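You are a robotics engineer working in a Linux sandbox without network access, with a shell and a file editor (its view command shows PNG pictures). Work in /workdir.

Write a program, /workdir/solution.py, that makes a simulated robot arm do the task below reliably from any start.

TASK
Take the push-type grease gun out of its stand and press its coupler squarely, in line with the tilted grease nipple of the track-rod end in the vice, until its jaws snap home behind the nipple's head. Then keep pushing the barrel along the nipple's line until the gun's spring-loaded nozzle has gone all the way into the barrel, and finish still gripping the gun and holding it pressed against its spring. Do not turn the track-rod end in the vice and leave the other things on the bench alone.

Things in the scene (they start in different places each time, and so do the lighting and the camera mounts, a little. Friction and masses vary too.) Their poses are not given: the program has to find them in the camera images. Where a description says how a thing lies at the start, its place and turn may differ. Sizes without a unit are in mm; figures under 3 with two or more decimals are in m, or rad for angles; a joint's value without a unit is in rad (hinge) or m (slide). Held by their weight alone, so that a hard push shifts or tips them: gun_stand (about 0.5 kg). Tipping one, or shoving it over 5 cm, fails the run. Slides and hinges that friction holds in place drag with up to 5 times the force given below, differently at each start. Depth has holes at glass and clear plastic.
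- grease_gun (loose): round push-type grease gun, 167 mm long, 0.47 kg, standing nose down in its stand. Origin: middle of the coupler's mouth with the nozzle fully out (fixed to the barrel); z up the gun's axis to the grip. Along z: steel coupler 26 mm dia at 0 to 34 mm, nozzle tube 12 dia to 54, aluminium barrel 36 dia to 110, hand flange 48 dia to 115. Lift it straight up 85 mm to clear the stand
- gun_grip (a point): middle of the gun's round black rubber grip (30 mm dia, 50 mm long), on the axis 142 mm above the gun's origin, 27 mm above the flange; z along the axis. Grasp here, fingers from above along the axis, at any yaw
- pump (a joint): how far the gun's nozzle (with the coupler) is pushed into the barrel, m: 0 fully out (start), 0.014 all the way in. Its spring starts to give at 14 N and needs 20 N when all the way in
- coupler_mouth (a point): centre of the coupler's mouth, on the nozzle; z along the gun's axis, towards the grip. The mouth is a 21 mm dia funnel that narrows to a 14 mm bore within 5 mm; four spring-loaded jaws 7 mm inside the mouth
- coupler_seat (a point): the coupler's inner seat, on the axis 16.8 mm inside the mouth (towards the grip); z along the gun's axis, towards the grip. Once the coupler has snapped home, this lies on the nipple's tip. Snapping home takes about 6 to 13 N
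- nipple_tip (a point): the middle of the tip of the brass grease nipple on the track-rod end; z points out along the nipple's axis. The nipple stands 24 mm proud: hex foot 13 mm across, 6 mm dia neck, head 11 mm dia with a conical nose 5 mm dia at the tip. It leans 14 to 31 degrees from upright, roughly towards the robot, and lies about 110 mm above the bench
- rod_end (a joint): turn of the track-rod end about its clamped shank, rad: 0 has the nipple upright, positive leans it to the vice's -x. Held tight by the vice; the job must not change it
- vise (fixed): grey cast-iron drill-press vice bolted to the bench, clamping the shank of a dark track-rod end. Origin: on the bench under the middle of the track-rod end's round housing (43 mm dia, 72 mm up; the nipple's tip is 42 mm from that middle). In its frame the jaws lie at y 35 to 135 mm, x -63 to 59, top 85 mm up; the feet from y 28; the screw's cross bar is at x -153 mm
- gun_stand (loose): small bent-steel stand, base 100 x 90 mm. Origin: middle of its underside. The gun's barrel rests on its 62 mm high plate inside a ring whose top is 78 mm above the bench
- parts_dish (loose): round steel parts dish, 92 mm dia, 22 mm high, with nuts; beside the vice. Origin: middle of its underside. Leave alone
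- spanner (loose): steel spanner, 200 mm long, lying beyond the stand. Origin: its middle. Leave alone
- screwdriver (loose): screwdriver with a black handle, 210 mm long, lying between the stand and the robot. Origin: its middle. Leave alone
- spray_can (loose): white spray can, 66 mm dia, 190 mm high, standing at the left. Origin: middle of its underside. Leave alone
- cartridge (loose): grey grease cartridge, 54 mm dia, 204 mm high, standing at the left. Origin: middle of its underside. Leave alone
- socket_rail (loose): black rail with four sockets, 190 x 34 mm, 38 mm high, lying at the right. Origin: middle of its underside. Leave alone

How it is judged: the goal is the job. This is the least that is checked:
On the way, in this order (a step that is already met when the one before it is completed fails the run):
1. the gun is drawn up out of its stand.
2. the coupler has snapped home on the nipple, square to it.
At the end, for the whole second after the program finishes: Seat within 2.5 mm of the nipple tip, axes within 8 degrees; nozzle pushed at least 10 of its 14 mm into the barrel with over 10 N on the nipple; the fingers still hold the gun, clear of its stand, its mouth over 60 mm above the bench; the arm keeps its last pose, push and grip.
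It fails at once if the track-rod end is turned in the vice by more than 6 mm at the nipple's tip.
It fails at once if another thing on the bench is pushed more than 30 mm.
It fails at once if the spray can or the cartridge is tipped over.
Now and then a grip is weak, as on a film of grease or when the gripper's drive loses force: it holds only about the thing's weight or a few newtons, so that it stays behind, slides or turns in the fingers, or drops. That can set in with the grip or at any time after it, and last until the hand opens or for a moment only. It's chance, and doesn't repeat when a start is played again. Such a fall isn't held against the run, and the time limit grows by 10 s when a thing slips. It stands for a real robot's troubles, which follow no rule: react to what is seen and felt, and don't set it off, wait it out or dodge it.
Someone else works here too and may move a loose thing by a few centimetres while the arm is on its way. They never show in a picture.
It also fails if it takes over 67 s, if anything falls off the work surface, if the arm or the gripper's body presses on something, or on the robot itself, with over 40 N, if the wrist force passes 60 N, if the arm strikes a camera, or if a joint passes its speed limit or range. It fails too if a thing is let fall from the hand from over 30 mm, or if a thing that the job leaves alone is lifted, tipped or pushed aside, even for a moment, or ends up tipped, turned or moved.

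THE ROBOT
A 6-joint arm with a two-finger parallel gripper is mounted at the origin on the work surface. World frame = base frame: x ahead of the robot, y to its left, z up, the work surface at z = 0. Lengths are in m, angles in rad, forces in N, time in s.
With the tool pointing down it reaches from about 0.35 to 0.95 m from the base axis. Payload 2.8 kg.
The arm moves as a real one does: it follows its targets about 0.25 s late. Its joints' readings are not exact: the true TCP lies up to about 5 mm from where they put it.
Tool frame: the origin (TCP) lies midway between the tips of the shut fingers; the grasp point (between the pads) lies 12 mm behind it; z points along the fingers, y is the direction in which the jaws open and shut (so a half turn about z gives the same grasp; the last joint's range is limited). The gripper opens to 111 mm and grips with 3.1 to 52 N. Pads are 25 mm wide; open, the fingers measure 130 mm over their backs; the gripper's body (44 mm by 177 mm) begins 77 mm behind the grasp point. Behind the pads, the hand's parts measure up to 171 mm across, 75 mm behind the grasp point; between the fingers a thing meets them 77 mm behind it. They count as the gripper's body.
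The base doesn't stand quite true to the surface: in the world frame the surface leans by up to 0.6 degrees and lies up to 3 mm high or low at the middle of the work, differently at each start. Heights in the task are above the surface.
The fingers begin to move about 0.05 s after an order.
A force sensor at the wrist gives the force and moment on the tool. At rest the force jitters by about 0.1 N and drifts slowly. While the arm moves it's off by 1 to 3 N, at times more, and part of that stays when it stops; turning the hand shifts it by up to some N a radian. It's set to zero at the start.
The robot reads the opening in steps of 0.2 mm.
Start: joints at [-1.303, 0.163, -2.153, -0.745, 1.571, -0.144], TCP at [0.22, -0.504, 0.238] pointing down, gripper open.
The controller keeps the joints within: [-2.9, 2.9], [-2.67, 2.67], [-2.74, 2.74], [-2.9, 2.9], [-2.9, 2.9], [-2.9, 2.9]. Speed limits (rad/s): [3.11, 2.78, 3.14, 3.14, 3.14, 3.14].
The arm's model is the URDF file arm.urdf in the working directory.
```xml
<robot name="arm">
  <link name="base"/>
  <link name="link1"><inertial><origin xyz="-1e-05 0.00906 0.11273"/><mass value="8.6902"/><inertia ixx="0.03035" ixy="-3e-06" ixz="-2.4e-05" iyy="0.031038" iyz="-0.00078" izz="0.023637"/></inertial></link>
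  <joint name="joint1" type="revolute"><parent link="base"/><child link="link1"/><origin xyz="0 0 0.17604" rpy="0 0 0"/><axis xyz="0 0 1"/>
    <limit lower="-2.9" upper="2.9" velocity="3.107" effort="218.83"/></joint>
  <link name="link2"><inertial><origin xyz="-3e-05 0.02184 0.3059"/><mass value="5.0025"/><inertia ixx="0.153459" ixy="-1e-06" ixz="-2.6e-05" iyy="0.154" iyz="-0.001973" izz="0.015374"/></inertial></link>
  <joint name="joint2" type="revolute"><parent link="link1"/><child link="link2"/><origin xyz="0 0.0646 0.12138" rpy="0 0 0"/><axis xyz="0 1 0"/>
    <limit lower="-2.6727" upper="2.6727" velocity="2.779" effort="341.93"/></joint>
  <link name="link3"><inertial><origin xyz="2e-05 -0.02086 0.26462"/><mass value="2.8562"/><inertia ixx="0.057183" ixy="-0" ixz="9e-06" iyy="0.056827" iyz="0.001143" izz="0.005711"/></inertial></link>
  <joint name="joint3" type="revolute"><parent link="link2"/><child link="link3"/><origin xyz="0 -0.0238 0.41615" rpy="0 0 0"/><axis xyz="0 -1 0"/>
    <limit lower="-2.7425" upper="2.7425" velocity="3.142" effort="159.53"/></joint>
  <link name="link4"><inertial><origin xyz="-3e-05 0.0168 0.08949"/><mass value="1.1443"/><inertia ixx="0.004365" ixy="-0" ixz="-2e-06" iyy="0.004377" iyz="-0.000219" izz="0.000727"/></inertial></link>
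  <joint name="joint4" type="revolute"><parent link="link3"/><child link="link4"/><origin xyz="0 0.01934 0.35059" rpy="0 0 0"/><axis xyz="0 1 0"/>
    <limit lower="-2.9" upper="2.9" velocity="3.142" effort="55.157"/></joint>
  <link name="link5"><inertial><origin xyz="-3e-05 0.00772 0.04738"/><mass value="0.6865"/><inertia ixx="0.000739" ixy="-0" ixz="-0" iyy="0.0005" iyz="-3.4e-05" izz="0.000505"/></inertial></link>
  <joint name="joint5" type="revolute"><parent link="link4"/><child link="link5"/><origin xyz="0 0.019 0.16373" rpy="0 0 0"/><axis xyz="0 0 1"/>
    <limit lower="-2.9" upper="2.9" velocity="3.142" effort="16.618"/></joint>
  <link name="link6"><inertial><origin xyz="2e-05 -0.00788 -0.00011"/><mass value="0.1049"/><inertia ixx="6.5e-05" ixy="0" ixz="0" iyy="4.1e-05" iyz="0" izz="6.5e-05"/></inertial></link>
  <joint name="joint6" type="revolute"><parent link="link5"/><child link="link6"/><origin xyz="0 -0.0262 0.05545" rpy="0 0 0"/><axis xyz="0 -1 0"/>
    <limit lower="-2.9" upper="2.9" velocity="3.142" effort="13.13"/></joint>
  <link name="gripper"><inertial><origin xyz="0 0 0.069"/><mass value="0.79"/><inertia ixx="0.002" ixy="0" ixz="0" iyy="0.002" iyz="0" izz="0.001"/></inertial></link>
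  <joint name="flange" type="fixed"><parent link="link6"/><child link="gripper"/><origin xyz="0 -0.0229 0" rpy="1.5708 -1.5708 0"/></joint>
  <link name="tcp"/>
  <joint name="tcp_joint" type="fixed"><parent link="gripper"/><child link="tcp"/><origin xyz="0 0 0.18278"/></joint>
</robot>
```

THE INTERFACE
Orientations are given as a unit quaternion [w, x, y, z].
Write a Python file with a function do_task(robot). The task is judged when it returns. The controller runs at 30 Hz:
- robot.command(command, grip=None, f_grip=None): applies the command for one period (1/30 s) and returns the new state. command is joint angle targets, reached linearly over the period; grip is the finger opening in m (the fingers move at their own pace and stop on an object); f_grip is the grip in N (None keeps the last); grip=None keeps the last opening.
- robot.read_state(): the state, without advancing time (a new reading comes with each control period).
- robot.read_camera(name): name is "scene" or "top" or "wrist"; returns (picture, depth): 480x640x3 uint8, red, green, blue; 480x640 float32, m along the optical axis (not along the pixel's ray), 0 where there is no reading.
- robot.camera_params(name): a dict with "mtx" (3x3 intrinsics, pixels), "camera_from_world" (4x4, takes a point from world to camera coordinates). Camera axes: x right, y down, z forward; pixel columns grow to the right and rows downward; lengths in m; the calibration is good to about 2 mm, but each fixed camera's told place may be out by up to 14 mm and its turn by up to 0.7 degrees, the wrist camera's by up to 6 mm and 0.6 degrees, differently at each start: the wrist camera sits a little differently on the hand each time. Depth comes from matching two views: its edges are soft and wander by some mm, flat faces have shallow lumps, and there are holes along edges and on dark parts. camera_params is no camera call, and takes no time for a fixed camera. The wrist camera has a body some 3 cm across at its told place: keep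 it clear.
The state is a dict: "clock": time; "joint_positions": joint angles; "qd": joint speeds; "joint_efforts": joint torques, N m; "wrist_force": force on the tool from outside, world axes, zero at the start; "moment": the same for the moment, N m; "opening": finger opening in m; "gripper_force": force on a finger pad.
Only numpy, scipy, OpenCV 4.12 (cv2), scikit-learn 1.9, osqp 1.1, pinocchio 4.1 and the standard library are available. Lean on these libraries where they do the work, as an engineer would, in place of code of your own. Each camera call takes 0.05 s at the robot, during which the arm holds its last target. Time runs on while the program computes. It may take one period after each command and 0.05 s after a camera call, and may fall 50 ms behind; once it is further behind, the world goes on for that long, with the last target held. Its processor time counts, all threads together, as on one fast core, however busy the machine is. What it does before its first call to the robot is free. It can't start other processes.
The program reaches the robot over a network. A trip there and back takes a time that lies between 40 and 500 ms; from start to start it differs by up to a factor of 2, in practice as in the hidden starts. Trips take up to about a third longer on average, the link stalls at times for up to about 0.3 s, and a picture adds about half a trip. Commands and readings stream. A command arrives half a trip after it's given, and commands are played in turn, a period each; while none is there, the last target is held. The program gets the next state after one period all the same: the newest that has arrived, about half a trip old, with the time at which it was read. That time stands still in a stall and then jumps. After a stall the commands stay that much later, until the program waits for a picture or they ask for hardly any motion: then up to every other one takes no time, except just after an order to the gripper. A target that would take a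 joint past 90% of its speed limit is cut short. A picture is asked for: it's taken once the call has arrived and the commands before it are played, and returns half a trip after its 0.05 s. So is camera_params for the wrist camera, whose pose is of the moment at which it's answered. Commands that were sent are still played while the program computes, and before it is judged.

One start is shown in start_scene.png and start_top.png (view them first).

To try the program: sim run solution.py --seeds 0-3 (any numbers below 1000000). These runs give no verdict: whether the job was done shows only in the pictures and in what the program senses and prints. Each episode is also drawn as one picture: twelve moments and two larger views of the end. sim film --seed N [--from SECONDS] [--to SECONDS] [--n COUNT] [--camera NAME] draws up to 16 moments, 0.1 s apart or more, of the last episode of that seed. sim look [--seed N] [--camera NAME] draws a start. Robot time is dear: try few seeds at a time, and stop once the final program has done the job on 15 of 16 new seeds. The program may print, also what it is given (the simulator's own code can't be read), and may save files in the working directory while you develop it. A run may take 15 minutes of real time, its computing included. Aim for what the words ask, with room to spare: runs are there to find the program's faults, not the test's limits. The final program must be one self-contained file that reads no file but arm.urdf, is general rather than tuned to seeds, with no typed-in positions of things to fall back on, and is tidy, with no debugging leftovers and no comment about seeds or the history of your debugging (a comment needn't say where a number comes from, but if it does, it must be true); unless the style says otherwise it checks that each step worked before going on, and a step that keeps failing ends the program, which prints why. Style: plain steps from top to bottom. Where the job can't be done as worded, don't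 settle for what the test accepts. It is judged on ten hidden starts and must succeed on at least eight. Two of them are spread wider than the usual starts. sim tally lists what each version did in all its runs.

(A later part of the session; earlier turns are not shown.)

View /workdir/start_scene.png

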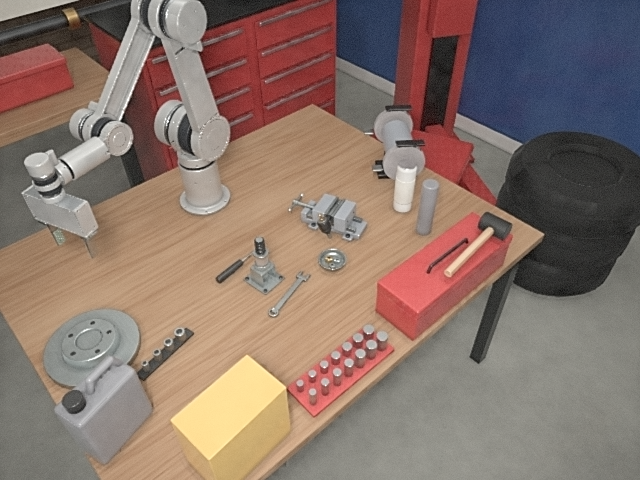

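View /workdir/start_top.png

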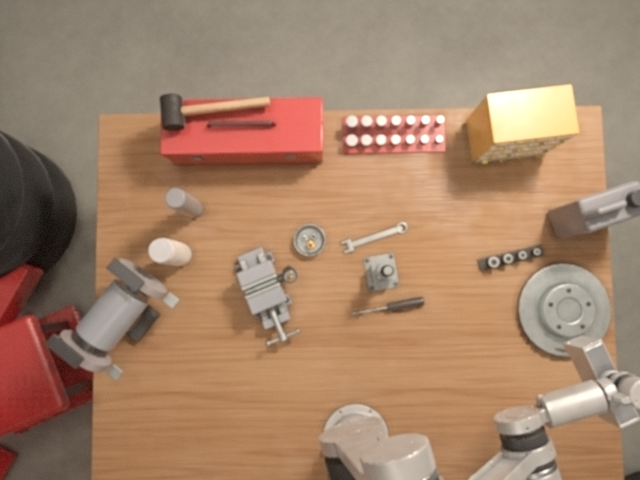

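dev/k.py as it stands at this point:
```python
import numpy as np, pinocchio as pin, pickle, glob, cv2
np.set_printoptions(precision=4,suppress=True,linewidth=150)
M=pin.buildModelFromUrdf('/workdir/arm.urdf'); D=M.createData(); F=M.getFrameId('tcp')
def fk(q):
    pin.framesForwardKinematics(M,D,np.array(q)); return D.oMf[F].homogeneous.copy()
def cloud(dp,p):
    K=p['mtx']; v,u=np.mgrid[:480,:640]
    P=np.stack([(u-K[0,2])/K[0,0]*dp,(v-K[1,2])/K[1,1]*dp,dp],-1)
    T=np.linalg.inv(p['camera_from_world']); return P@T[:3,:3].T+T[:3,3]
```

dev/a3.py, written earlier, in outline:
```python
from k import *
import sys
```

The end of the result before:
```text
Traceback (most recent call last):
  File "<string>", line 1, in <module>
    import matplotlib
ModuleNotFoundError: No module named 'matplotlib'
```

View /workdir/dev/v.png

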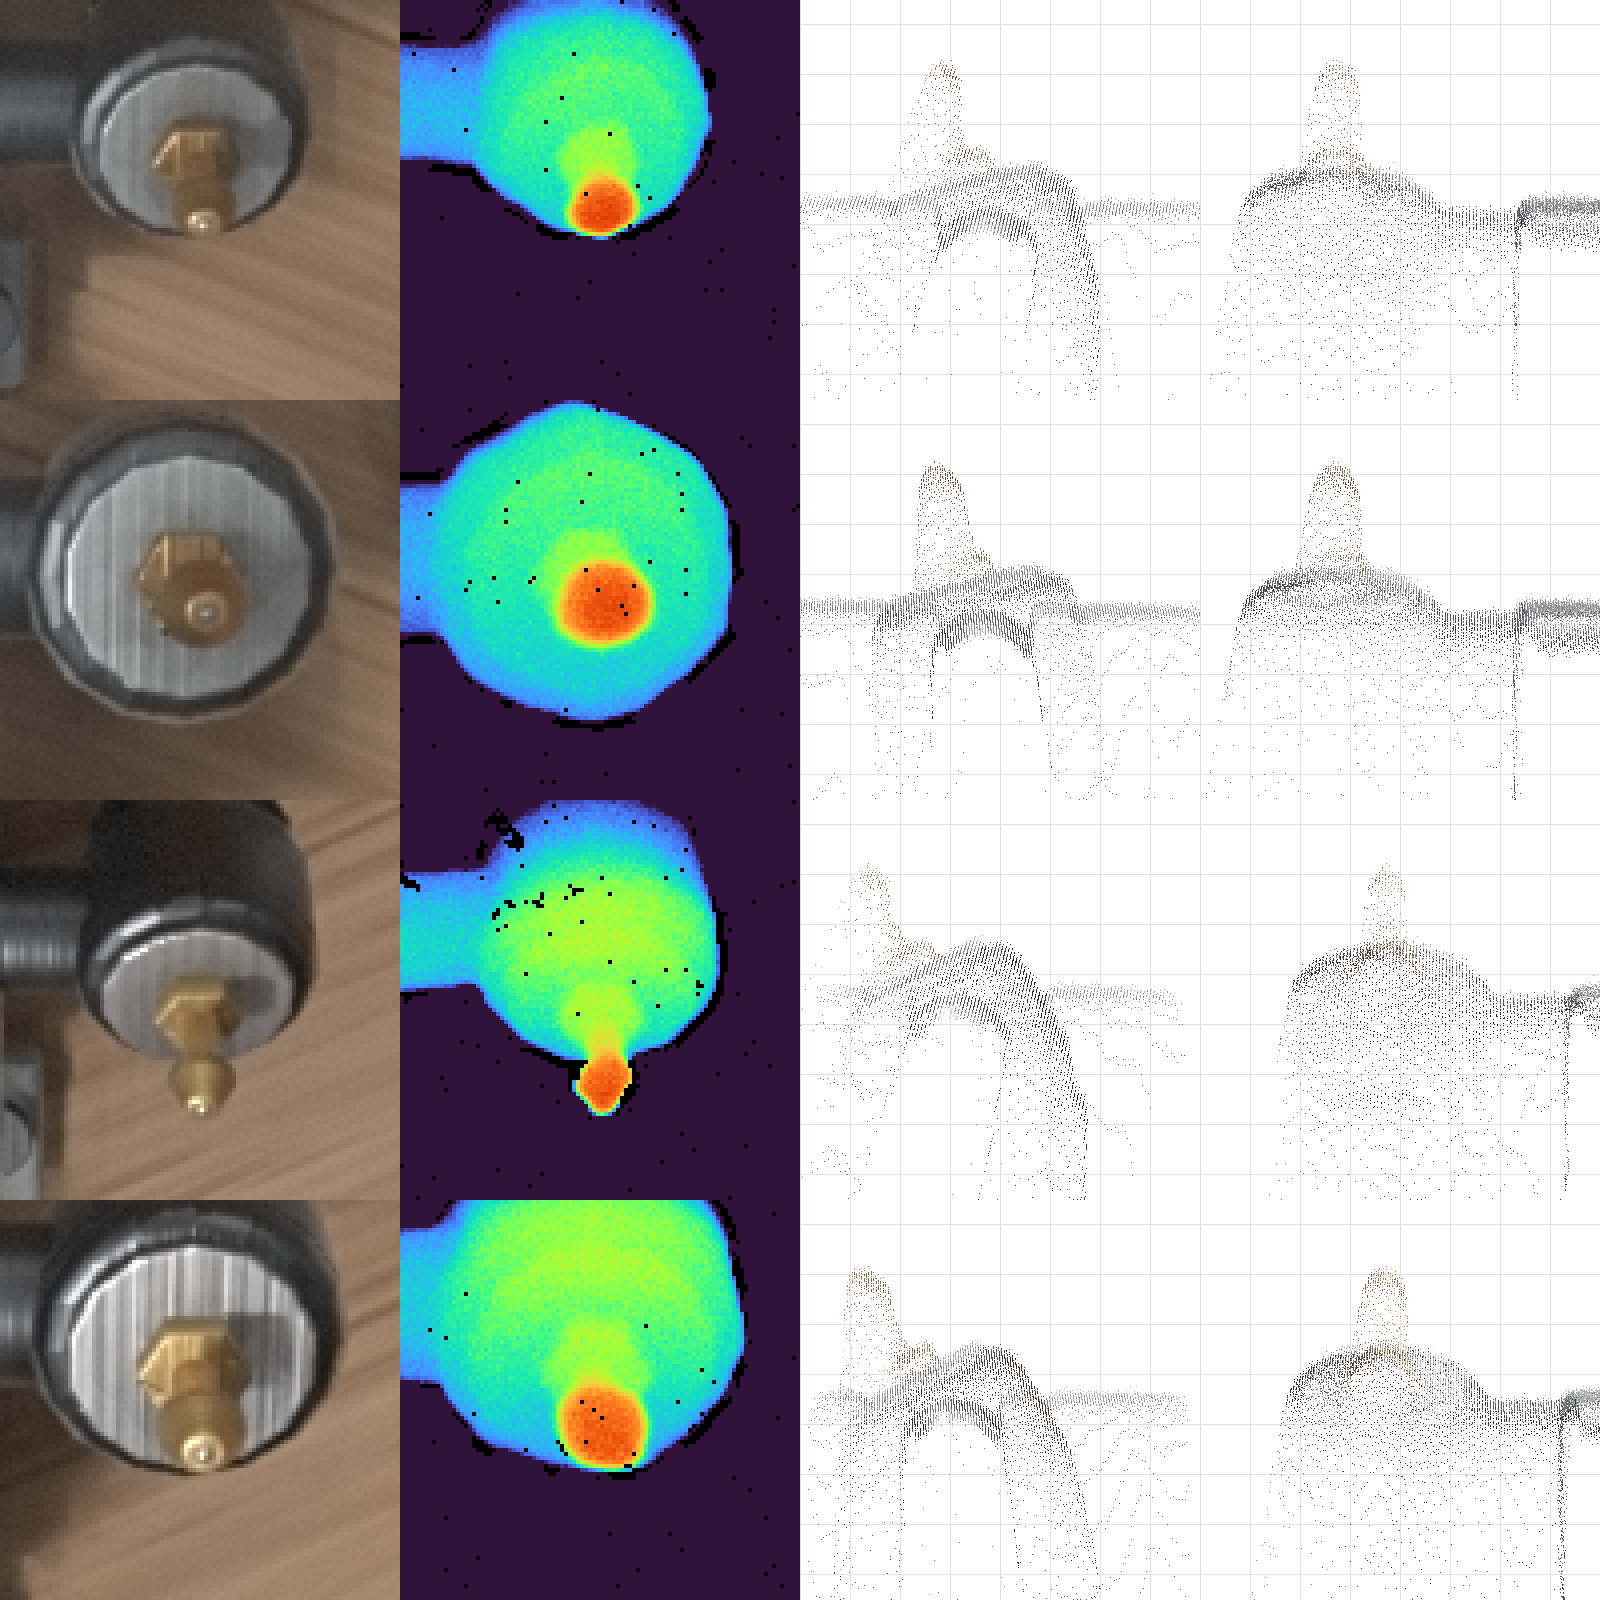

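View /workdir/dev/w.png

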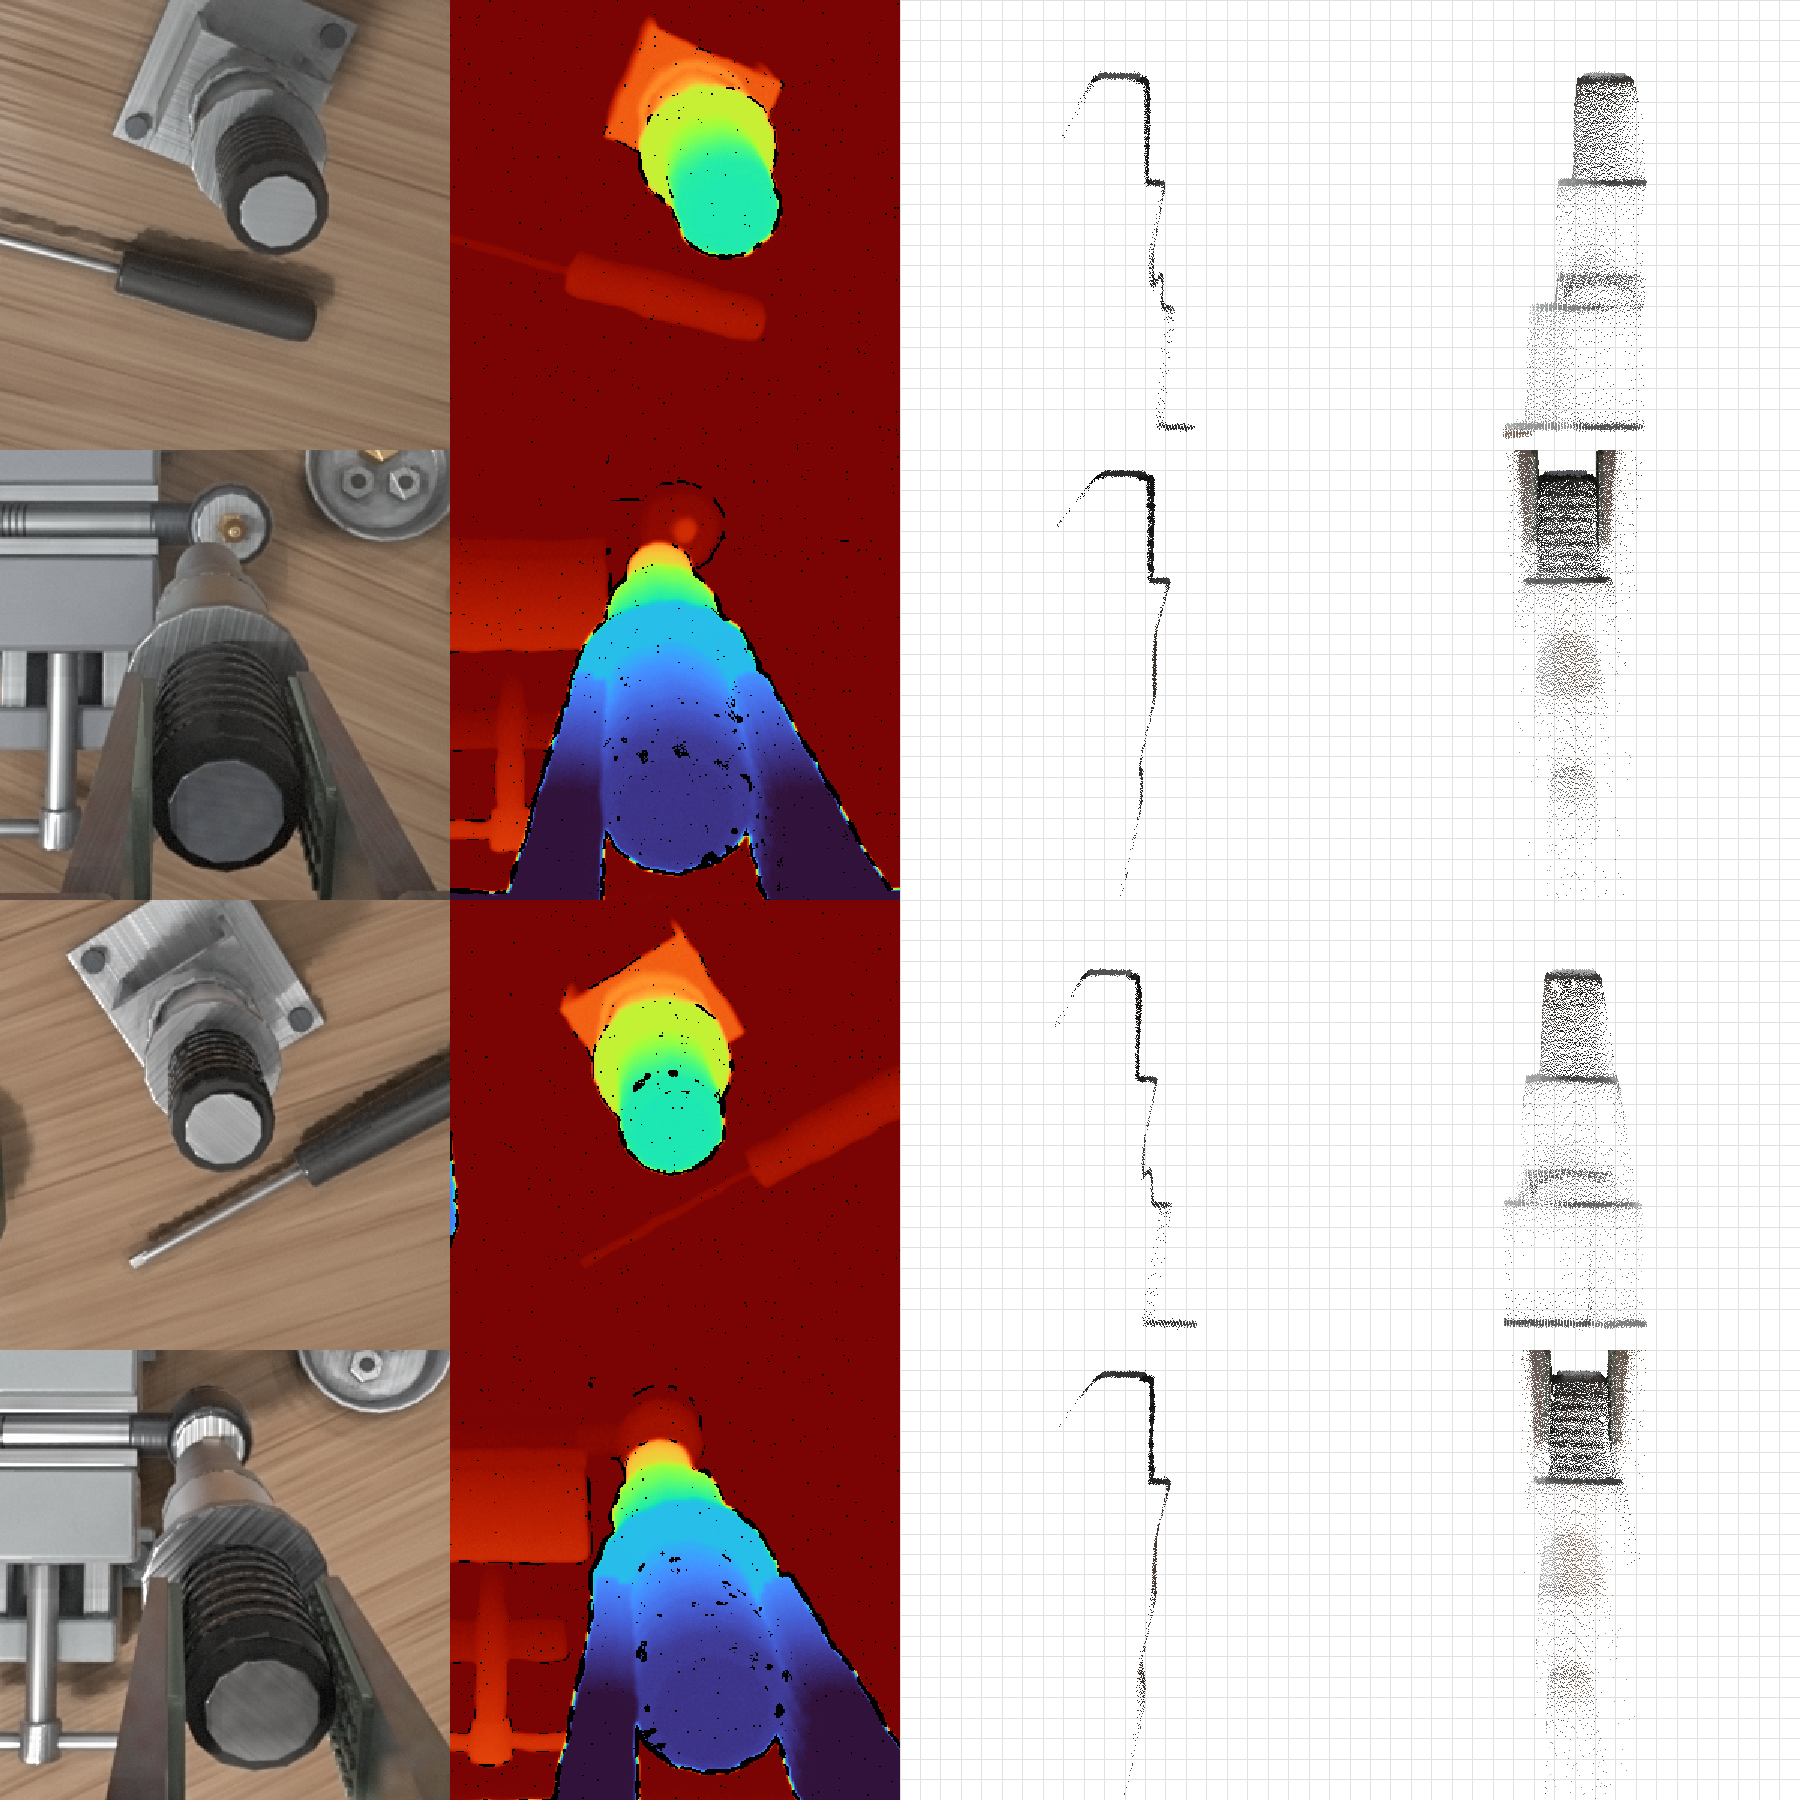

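```bash
cd /workdir/dev; cat > fit.py <<'E'
from k import *
from scipy.optimize import least_squares
from a3 import scat
GUN=np.array([(0,0),(13,0),(13,34),(6,34),(6,54),(18,54),(18,110),(24,110),(24,115),(15,115),(15,163),(12,167),(0,167)])/1e3
ROD=np.array([(21.5,-55),(21.5,-29),(19,-26),(17,-24),(7,-24),(7,-19),(3,-19),(3,-10),(5.5,-8),(5.5,-5),(2.5,0),(0,0)])/1e3
def rz(P,o,a):
    d=P-o; z=d@a; return np.linalg.norm(d-z[:,None]*a,axis=1),z
def dist(prof,r,z):
    A=prof[:-1]; B=prof[1:]-A; dr=r[:,None]-A[:,0]; dz=z[:,None]-A[:,1]
    t=np.clip((dr*B[:,0]+dz*B[:,1])/(B**2).sum(1),0,1); d=np.hypot(dr-t*B[:,0],dz-t*B[:,1]); j=d.argmin(1); i=np.arange(len(r))
    return d[i,j]*np.sign(dr[i,j]*B[j,1]-dz[i,j]*B[j,0])
def fit(P,prof,o,a,scales=(.003,.001,.0005)):
    for s in scales:
        u=np.cross(a,[.3,.9,.1]); u/=np.linalg.norm(u); v=np.cross(a,u)
        def un(x): b=a+x[3]*u+x[4]*v; return o+x[:3],b/np.linalg.norm(b)
        r=least_squares(lambda x:dist(prof,*rz(P,*un(x))),np.zeros(5),loss='cauchy',f_scale=s,x_scale=[1,1,1,20,20],max_nfev=15)
        o,a=un(r.x)
    return o,a,np.mean(np.abs(r.fun)<.001)
def smooth(dp,th=.003):
    k=np.ones((3,3),'u1'); d=cv2.medianBlur(dp,3); return (dp>0)&(cv2.dilate(d,k)-cv2.erode(d,k)<2*th)
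if __name__=='__main__':
  import time
  rows=[]
  for f in ['e1_6098.pkl','e1_6482.pkl']:
    d=pickle.load(open(f,'rb')); v,yaw,g=d['coarse']; row=[]
    X=np.array([np.cos(yaw),np.sin(yaw),0]); Z=np.array([0,0,1.]); Y=np.cross(Z,X)
    for key in ['v0','v1','v2','v3']:
        im,dp,p,s,q=d[key]; k=smooth(dp,.002); P=cloud(dp,p)[k]; col=im[k][:,::-1]
        k=(np.linalg.norm(P[:,:2]-v,axis=1)<.04)&(P[:,2]>.06)&(P[:,2]<.125)
        top=np.percentile(P[k,2],99.7); o=P[k&(P[:,2]>top-.003)].mean(0); a=np.cos(.39)*Z-np.sin(.39)*X
        t=time.time()
        for it in range(2):
            r,z=rz(P,o,a); k=(r<.024)&(z>-.04)&(z<.01)&(((P-o)@Y<.016)); o,a,inl=fit(P[k],ROD,o,a)
        print(key,o*1e3,np.degrees([np.arctan2(-a@X,a[2]),np.arcsin(a@Y)]),inl,k.sum(),time.time()-t)
        r,z=rz(P[k],o,a); I=scat(r,z,col[k],.05,(.015,-.02))
        cv2.polylines(I,[np.c_[(ROD[:,0]-.015)/.05*400+200,200-(ROD[:,1]+.02)/.05*400].astype(np.int32)],False,(0,0,255)); row.append(I)
    rows.append(np.hstack(row))
  for f in ['e1_6098.pkl','e1_6482.pkl']:
    d=pickle.load(open(f,'rb')); row=[]
    for key in ['g2','g3','g4','h0']:
        im,dp,p,s,q=d[key]; k=smooth(dp,.003); T=fk(s['joint_positions']); P=(cloud(dp,p)[k]-T[:3,3])@T[:3,:3]; col=im[k][:,::-1]
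        o=np.array([0,0,.13]); a=-Z; t=time.time()
        for it in range(2):
            r,z=rz(P,o,a); k=(r<.03)&(z>0)&(z<.18)&((np.abs(P[:,1]-o[1])<.011)|(P[:,2]>.008))
            if key<'g4': k&=z>.08
            k&=np.random.rand(len(k))<np.where(z>.1,.08,1)
            o,a,inl=fit(P[k],GUN,o,a)
        print(key,o*1e3,(o+a*.142)*1e3,np.degrees(a[:2]),inl,k.sum(),time.time()-t)
        r,z=rz(P[k],o,a); I=scat(r*4,z,col[k]//2,.18,(.06,.085))
        cv2.polylines(I,[np.c_[(GUN[:,0]*4-.06)/.18*400+200,200-(GUN[:,1]-.085)/.18*400].astype(np.int32)],False,(0,0,255)); row.append(I)
    rows.append(np.hstack(row))
  cv2.imwrite('v.png',np.vstack(rows))
  rows=[]
  for f in ['e1_6098.pkl','e1_6482.pkl']:
    d=pickle.load(open(f,'rb')); im,dp,p,s,q=d['v0']; k=smooth(dp,.002); T=fk(s['joint_positions']); P=(cloud(dp,p)[k]-T[:3,3])@T[:3,:3]; col=im[k][:,::-1]
    k=P[:,2]<.02; P=P[k]; col=col[k]; l=P[:,1]<0
    rows.append(np.hstack([scat(P[:,1],P[:,0],col,.16,(0,0),600),scat(P[l,0],-P[l,2],col[l],.1,(0,.03),600),scat(P[~l,0],-P[~l,2],col[~l],.1,(0,.03),600)]))
  cv2.imwrite('w.png',np.vstack(rows))
E
OMP_NUM_THREADS=1 python fit.py
```

View /workdir/dev/v.png

View /workdir/dev/w.png

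```text
v0 [ 500.4153 -192.4472  111.1352] [12.5666 -0.804 ] 0.7871028923660502 2109 0.16989493370056152
v1 [ 499.7394 -192.9711  110.4179] [13.5152 -0.995 ] 0.7223311852059401 3569 0.40597081184387207
v2 [ 501.1918 -198.201   110.0006] [14.4316  0.5643] 0.746515397082658 3085 0.39562320709228516
v3 [ 506.1734 -192.4995  112.8994] [14.9261 -1.2062] 0.7564361433619384 3962 0.3163940906524658
v0 [497.4944 101.2932 109.8859] [28.027   0.0585] 0.8186363636363636 2200 0.18993544578552246
v1 [497.2718 100.7561 109.1039] [27.9288 -0.2053] 0.7824377457404981 3815 0.2748606204986572
v2 [499.587   97.9728 110.5784] [28.3651  1.0985] 0.7569524913093859 3452 0.34250307083129883
v3 [499.618  103.9931 109.3206] [29.6043 -0.8015] 0.7576933023015258 3867 0.3470320701599121
g2 [ -4.6101  -0.128  129.1698] [ -1.6296   0.6358 -12.7969] [1.2026 0.3082] 0.9055636896046853 1366 0.13608431816101074
g3 [ -4.4478  -0.7459 128.5773] [ -1.5077  -4.1953 -13.3504] [ 1.1863 -1.3918] 0.9244813278008299 1205 0.1288313865661621
g4 [ -4.3447  -0.7472 128.6668] [ -1.5414  -3.9864 -13.2686] [ 1.1311 -1.307 ] 0.9490718705378391 2101 0.17308855056762695
h0 [ -5.0245  -0.9545 128.5772] [ -1.5039  -4.1198 -13.3439] [ 1.4206 -1.2772] 0.9464720194647201 2055 0.17435073852539062
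g2 [ -3.2434  -0.7006 129.1944] [ -1.5393   0.6727 -12.7888] [0.6876 0.5541] 0.9081419624217119 1437 0.158461332321167
g3 [ -3.4696  -1.2864 128.9274] [ -1.4657   1.681  -13.0275] [0.8086 1.1973] 0.9282296650717703 1254 0.13053321838378906
g4 [ -3.298   -0.5647 129.0014] [ -1.5213   2.0228 -12.9639] [0.7169 1.0441] 0.93978590544157 2242 0.16301703453063965
h0 [ -4.2466  -0.9937 128.8573] [ -1.5412   2.0128 -13.085 ] [1.0916 1.2131] 0.9444197421076034 2249 0.1601564884185791
```

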